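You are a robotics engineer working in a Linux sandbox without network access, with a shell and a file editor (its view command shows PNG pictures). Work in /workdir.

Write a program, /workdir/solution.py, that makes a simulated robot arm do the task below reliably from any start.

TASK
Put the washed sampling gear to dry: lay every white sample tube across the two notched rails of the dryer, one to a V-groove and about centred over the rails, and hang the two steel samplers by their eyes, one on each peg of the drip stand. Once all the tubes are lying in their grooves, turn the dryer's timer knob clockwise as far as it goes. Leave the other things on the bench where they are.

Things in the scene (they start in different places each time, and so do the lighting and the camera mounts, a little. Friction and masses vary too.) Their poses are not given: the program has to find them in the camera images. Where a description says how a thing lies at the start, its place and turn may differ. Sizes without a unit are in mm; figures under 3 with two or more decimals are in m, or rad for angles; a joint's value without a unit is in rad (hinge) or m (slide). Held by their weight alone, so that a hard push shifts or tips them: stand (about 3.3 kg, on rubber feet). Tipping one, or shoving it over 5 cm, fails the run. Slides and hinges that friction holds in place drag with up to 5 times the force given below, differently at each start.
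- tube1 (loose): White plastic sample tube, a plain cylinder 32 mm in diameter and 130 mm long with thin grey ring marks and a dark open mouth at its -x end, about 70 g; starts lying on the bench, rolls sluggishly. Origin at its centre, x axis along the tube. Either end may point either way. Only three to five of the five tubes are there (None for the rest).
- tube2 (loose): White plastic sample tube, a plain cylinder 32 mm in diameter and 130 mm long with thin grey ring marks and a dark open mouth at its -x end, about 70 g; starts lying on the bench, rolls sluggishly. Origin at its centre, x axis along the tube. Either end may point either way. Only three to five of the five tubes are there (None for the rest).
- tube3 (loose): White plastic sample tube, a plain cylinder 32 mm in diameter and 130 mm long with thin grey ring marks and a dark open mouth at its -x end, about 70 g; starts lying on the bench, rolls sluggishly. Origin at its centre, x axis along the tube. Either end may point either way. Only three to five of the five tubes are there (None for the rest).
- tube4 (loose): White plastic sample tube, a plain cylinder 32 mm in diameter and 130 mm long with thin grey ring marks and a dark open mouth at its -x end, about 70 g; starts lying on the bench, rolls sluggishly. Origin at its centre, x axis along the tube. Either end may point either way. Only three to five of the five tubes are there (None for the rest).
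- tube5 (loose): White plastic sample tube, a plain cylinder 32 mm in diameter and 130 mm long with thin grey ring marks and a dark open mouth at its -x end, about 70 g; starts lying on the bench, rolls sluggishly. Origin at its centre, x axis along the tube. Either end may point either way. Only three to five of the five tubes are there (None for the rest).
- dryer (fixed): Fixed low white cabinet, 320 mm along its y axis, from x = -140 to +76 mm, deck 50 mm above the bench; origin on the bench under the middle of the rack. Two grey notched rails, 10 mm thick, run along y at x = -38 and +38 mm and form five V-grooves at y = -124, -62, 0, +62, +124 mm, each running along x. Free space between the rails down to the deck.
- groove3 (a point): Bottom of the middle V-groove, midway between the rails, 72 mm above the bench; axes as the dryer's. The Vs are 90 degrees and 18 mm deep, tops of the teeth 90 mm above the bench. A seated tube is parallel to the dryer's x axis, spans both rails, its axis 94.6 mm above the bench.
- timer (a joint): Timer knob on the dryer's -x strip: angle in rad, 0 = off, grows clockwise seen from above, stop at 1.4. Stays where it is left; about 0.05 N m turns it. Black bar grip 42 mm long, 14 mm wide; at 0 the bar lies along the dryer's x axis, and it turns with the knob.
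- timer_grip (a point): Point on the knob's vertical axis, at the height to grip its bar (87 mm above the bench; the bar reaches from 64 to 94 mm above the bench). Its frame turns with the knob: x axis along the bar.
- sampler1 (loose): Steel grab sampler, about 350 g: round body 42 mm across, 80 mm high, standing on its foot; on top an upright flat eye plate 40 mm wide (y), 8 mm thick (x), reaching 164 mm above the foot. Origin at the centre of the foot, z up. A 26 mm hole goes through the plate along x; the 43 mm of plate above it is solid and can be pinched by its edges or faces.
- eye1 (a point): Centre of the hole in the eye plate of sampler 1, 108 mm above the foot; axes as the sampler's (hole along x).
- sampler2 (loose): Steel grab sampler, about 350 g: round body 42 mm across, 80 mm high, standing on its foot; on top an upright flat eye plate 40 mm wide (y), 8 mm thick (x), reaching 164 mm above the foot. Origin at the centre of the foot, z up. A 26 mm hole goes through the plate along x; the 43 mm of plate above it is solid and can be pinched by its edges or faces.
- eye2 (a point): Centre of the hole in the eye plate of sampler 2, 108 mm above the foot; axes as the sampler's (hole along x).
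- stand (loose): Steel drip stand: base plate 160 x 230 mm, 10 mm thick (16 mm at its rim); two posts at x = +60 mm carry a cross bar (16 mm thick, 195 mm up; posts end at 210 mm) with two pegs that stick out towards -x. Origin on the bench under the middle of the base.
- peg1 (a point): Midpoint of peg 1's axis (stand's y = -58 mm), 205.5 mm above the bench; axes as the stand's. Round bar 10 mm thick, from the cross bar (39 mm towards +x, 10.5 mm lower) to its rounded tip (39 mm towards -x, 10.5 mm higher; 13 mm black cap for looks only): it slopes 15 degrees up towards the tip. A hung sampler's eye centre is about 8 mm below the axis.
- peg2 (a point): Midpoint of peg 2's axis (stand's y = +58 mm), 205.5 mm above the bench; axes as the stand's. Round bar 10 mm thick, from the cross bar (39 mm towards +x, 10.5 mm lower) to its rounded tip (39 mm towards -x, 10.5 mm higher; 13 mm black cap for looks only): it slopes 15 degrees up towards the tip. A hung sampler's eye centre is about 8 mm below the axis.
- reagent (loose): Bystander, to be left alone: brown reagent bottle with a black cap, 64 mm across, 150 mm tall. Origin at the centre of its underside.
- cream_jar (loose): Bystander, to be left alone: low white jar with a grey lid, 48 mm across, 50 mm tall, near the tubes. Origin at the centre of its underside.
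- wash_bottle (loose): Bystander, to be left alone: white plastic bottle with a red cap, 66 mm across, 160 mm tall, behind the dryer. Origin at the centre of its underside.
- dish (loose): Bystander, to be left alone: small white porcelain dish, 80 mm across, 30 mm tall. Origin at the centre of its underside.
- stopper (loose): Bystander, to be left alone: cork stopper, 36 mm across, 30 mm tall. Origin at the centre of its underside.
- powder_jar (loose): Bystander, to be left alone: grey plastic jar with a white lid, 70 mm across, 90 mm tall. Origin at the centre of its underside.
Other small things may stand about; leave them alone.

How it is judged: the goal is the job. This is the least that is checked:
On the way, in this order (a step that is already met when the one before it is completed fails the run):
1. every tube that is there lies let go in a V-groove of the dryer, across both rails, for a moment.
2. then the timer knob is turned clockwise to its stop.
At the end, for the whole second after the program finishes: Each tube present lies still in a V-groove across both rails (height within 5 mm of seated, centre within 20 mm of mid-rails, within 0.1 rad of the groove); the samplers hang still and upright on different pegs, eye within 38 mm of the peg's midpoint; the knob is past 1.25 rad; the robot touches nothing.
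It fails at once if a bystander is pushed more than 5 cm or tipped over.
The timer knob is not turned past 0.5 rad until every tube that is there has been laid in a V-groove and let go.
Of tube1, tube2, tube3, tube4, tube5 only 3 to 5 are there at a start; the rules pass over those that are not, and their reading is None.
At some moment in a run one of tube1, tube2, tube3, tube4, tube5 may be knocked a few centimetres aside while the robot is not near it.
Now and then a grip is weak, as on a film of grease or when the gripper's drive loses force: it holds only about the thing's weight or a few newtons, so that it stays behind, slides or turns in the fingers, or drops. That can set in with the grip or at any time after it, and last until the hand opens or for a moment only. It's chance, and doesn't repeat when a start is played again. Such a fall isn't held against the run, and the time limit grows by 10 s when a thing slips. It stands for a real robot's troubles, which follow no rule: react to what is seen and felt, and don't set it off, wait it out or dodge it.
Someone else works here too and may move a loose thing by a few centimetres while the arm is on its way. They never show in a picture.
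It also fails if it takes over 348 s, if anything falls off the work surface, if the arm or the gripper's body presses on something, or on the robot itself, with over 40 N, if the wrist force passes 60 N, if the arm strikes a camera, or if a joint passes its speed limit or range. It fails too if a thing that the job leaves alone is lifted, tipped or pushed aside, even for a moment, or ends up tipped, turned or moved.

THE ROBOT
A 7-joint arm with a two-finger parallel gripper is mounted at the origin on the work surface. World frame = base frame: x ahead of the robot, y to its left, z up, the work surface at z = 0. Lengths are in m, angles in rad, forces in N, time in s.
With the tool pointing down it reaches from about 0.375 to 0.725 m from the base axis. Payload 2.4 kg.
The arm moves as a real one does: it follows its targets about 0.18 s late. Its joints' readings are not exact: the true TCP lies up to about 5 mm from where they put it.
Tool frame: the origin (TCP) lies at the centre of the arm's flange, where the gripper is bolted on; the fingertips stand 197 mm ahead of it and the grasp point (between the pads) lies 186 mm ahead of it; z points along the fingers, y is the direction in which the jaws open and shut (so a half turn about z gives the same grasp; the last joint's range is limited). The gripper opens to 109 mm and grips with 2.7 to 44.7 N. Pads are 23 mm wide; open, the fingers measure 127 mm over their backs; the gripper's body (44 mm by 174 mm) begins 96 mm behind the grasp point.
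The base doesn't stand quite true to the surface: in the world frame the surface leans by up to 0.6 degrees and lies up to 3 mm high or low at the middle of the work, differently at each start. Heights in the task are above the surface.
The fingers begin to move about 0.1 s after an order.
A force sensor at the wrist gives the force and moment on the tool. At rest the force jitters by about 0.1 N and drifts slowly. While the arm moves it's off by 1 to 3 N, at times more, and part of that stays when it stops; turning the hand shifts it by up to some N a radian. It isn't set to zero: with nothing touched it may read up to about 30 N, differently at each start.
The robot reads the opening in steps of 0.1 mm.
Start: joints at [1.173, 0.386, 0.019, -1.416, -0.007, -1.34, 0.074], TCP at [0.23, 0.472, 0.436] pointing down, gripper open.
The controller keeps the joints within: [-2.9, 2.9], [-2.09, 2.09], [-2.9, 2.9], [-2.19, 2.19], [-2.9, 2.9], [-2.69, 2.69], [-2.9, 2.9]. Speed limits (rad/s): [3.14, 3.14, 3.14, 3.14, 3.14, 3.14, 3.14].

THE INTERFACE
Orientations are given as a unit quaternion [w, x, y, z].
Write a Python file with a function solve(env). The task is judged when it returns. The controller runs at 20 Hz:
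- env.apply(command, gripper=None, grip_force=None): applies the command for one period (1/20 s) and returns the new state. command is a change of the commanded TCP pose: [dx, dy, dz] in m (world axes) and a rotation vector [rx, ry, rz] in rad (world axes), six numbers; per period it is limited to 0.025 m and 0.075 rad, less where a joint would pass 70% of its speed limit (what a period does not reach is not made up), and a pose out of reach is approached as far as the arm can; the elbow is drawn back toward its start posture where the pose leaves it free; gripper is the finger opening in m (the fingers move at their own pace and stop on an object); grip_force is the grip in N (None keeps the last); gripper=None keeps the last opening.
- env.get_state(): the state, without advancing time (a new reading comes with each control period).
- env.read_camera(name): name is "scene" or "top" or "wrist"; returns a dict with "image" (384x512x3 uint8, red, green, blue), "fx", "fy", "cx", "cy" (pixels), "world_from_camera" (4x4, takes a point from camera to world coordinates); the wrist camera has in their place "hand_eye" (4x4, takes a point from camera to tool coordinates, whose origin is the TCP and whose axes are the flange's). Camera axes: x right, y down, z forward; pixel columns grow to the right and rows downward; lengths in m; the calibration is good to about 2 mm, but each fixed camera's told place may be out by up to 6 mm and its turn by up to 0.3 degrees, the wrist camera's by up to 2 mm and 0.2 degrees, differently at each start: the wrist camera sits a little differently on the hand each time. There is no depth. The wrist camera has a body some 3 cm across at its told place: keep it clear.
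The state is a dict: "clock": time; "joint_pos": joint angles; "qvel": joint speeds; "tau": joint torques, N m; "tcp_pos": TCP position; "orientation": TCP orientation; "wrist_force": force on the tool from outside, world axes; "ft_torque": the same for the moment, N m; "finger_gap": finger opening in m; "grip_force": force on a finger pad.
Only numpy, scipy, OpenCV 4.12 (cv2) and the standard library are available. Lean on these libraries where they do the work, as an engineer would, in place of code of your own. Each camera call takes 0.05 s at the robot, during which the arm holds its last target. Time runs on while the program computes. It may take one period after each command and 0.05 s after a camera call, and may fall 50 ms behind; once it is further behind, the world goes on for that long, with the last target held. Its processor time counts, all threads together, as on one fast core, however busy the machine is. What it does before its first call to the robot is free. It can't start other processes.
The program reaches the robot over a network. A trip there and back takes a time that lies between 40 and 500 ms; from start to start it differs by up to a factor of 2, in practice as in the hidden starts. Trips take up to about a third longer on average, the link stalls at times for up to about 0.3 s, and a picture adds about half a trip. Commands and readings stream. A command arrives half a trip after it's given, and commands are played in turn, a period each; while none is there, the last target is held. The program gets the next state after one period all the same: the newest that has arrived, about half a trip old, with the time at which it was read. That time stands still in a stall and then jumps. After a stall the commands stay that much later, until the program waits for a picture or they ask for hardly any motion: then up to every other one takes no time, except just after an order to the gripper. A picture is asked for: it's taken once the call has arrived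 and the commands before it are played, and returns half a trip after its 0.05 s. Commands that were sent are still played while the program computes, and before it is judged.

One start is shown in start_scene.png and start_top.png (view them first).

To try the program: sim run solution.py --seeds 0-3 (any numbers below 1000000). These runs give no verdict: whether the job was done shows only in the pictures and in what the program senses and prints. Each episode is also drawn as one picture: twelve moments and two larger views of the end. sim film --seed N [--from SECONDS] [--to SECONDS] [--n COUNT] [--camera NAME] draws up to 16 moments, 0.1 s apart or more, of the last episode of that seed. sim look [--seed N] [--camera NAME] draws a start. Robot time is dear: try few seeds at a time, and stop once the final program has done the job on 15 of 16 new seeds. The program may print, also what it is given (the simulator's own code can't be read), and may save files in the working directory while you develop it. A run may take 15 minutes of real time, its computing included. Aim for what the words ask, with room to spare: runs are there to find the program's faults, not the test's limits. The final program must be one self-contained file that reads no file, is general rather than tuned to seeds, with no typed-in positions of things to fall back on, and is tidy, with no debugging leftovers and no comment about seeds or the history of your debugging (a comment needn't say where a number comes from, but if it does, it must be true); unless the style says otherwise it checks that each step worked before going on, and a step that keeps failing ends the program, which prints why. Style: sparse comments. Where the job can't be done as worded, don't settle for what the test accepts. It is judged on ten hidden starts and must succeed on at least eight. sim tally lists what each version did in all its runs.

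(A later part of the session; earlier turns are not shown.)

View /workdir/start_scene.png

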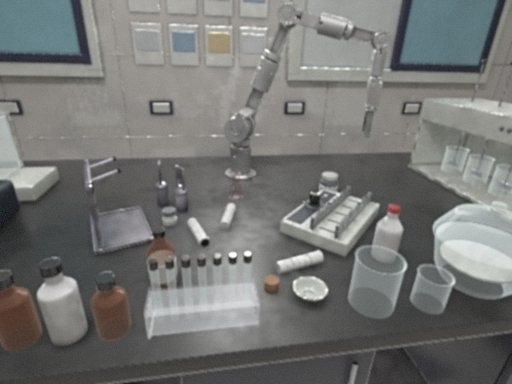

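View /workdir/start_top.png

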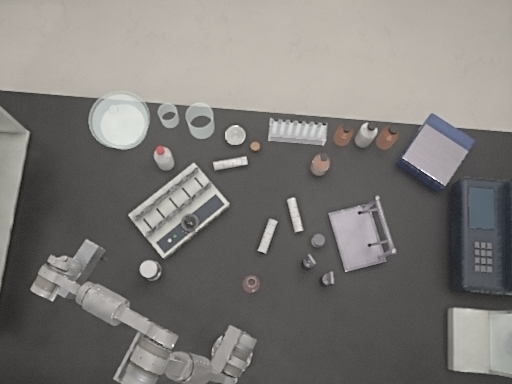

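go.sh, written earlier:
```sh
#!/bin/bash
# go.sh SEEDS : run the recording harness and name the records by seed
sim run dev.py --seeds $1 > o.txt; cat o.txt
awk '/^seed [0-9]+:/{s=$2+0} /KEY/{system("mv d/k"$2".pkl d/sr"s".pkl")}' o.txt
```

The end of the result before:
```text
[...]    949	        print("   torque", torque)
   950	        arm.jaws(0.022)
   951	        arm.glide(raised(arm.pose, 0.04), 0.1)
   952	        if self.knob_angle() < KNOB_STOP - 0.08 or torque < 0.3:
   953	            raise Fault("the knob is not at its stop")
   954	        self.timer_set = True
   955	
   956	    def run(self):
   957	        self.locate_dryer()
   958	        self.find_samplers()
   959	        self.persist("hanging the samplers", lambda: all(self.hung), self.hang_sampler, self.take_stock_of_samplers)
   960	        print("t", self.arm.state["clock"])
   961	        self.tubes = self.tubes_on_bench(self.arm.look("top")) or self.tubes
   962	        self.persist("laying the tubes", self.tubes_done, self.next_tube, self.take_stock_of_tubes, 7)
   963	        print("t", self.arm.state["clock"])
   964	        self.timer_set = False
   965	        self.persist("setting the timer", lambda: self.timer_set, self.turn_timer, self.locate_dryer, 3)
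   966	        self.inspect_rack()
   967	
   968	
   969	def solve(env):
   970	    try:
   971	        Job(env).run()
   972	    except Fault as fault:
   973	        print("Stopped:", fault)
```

```bash
cd /workdir && cat -n task.py | sed -n '660,730p'; cat go.sh dev.py; sim tally | tail -30
```

```text
   660	                raise Fault("the sampler has slid in the fingers")
   661	            return view
   662	
   663	        arm.move(raised(arm.pose, 0.014), 0.08, tolerance=0.01)
   664	        look_at_grip()
   665	        route = [eye_at(-0.10)]
   666	        if x > -0.07:
   667	            clear_of_pegs = np.r_[to_world(self.stand, (-0.08, y, 0))[:2], arm.pose[2:]]
   668	            if abs(y) < 0.115:
   669	                arm.glide(clear_of_pegs, 0.1)
   670	            else:
   671	                route.insert(0, hand_pose(clear_of_pegs, self.stand[3]))
   672	        self.travel(*route, load=HELD_SAMPLER, floor=route[-1][2] - 0.02, speed=0.18)
   673	        for _ in range(4):
   674	            last, self.stand = self.stand, self.locate(look_at_grip(), STAND_CLOSE_PLAN, stand_model, self.stand, "stand", 0.003)
   675	            if np.abs((last - self.stand) * (1, 1, 0, 0.2)).max() < 0.008:
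   676	                break
   677	            self.travel(eye_at(-0.10), load=HELD_SAMPLER, speed=0.18)
   678	        else:
   679	            raise Fault("the stand is never seen twice in one place")
   680	        arm.move(eye_at(-0.058), 0.1, tolerance=0.0015)
   681	        try:
   682	            look_at_grip()
   683	            if arm.feel(eye_at(0.018), arm.creep(0.012), -rot_z(self.stand[3])[:, 0], 3.0):
   684	                raise Fault("the sampler struck the peg")
   685	            z = arm.measured()[2]
   686	            if not arm.feel(raised(arm.pose, -0.018), arm.creep(0.003), UP, 2.0):
   687	                raise Fault("the peg does not take the sampler's weight")
   688	            print("   lowered", z - arm.measured()[2])
   689	        except Fault:
   690	            if arm.held_gap:
   691	                arm.move(eye_at(min(0.018, to_local(self.stand, arm.pose[:3])[0] - PEGS[index][0])), 0.03)
   692	                arm.move(eye_at(-0.10), 0.04)
   693	            raise
   694	        arm.jaws(0.060)
   695	        self.hung[index] = True
   696	        arm.glide(eye_at(-0.04), 0.12)
   697	        return index
   698	
   699	    def take_stock_of_samplers(self):
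   700	        self.survey()
   701	        self.find_samplers()
   702	
   703	    # ---- tubes
   704	
   705	    def sight_tube(self, view, guess):
   706	        centre = np.r_[guess[:2], self.ground(guess) + TUBE_RADIUS]
   707	        found = tubes_by_outline(view, centre, 0.12, 0.002, 0.55)
   708	        for score, pose in sorted(found, key=lambda f: 4 * np.linalg.norm(f[1][:2] - guess[:2]) - f[0]):
   709	            pose, agreement = fit([view], tube_model, pose, (0.005, 0.003, 0.002), z_sigma=0.0003)
   710	            rings = match([view], ring_plan(), pose, 0.012, 0.001, [pose[3]], soft=3)[0][0]
   711	            print("tube", round(score, 2), round(agreement, 2), round(rings, 2), pose)
   712	            if agreement > 0.6 and rings > 0.55 and not on_dryer(self.dryer, pose):
   713	                return pose
   714	
   715	    def plan_grip(self, view, rod, radius, shifts, opening, penalty=lambda pose: 0):
   716	        """The grip nearest a lying rod's middle that leaves room for fingers, hand and camera, and the room left."""
   717	        columns = self.obstacles()
   718	        columns = columns[columns[:, 3] > 0.1]
   719	        leans = [(0, 0), (-0.35, 0), (0.35, 0), (-0.6, 0), (0.6, 0), (0, -0.22), (0, 0.22)]
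   720	
   721	        def is_solid(points):
   722	            return on_dryer(self.dryer, points) | (on_stand(self.stand, points) & ~on_stand(self.stand, rod))
   723	
   724	        def best_grip(rod, rooms):
   725	            options = []
   726	            for (shift, room), flip, (pitch, roll) in product(zip(shifts, rooms), (0, np.pi), leans):
   727	                point = to_world(rod, (shift, 0, 0.002 + 0.007 * abs(pitch) + 0.02 * abs(roll)))
   728	                pose = hand_pose(point, rod[3] + flip, pitch, roll)
   729	                spare = min(room - 0.02 * abs(roll), clearance(pose, columns) - 0.006, ENOUGH_ROOM - 2 * out_of_reach(pose))
   730	                cost = 0.06 * abs(shift) + 0.005 * abs(pitch) + 0.02 * abs(roll) + 0.0004 * flip + penalty(pose)
#!/bin/bash
# go.sh SEEDS : run the recording harness and name the records by seed
sim run dev.py --seeds $1 > o.txt; cat o.txt
awk '/^seed [0-9]+:/{s=$2+0} /KEY/{system("mv d/k"$2".pkl d/sr"s".pkl")}' o.txt
import pickle, numpy as np, traceback, os
np.set_printoptions(suppress=True,precision=4,linewidth=200)
G={}
exec(open('/workdir/solution.py').read(),G)
if os.path.exists('/workdir/hook.py'): exec(open('/workdir/hook.py').read(),G)
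class Rec:
    def __init__(s,e): s.e=e; s.pics=[]; s.log=[]
    def apply(s,c,**k):
        st=s.e.apply(c,**k); s.log.append((np.array(c),k,st)); return st
    def get_state(s): return s.e.get_state()
    def read_camera(s,n):
        c=s.e.read_camera(n); s.pics.append((n,c,s.e.get_state())); return c
def solve(env):
    r=Rec(env)
    try: G['solve'](r)
    except Exception: print(traceback.format_exc()[-900:])
    finally:
        k=int(abs(r.pics[0][1]['world_from_camera'][0,3])*1e7)%100000
        print('KEY',k); pickle.dump((r.pics,r.log),open(f'/workdir/d/k{k}.pkl','wb'))
version 1, probe.py: 1 runs, on seeds 0; peak wrist force 0 N, highest fall 0 mm, largest shift of a thing to be left alone 0 mm
version 2, probe.py: 1 runs, on seeds 0; peak wrist force 40 N, highest fall 0 mm, largest shift of a thing to be left alone 0 mm
version 3, probe.py: 1 runs, on seeds 0; peak wrist force 2 N, highest fall 0 mm, largest shift of a thing to be left alone 0 mm
version 4, probe.py: 8 runs, on seeds 1-8; peak wrist force 3 N, highest fall 0 mm, largest shift of a thing to be left alone 0 mm
version 5, probe.py: 6 runs, on seeds 1,4,7,11-12,16; peak wrist force 3 N, highest fall 0 mm, largest shift of a thing to be left alone 0 mm
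version 6, dev.py: 23 runs, on seeds 0-9,13-14,18-24; peak wrist force 61 N, highest fall 207 mm, largest shift of a thing to be left alone 12 mm
The program as it stands hasn't run.
```

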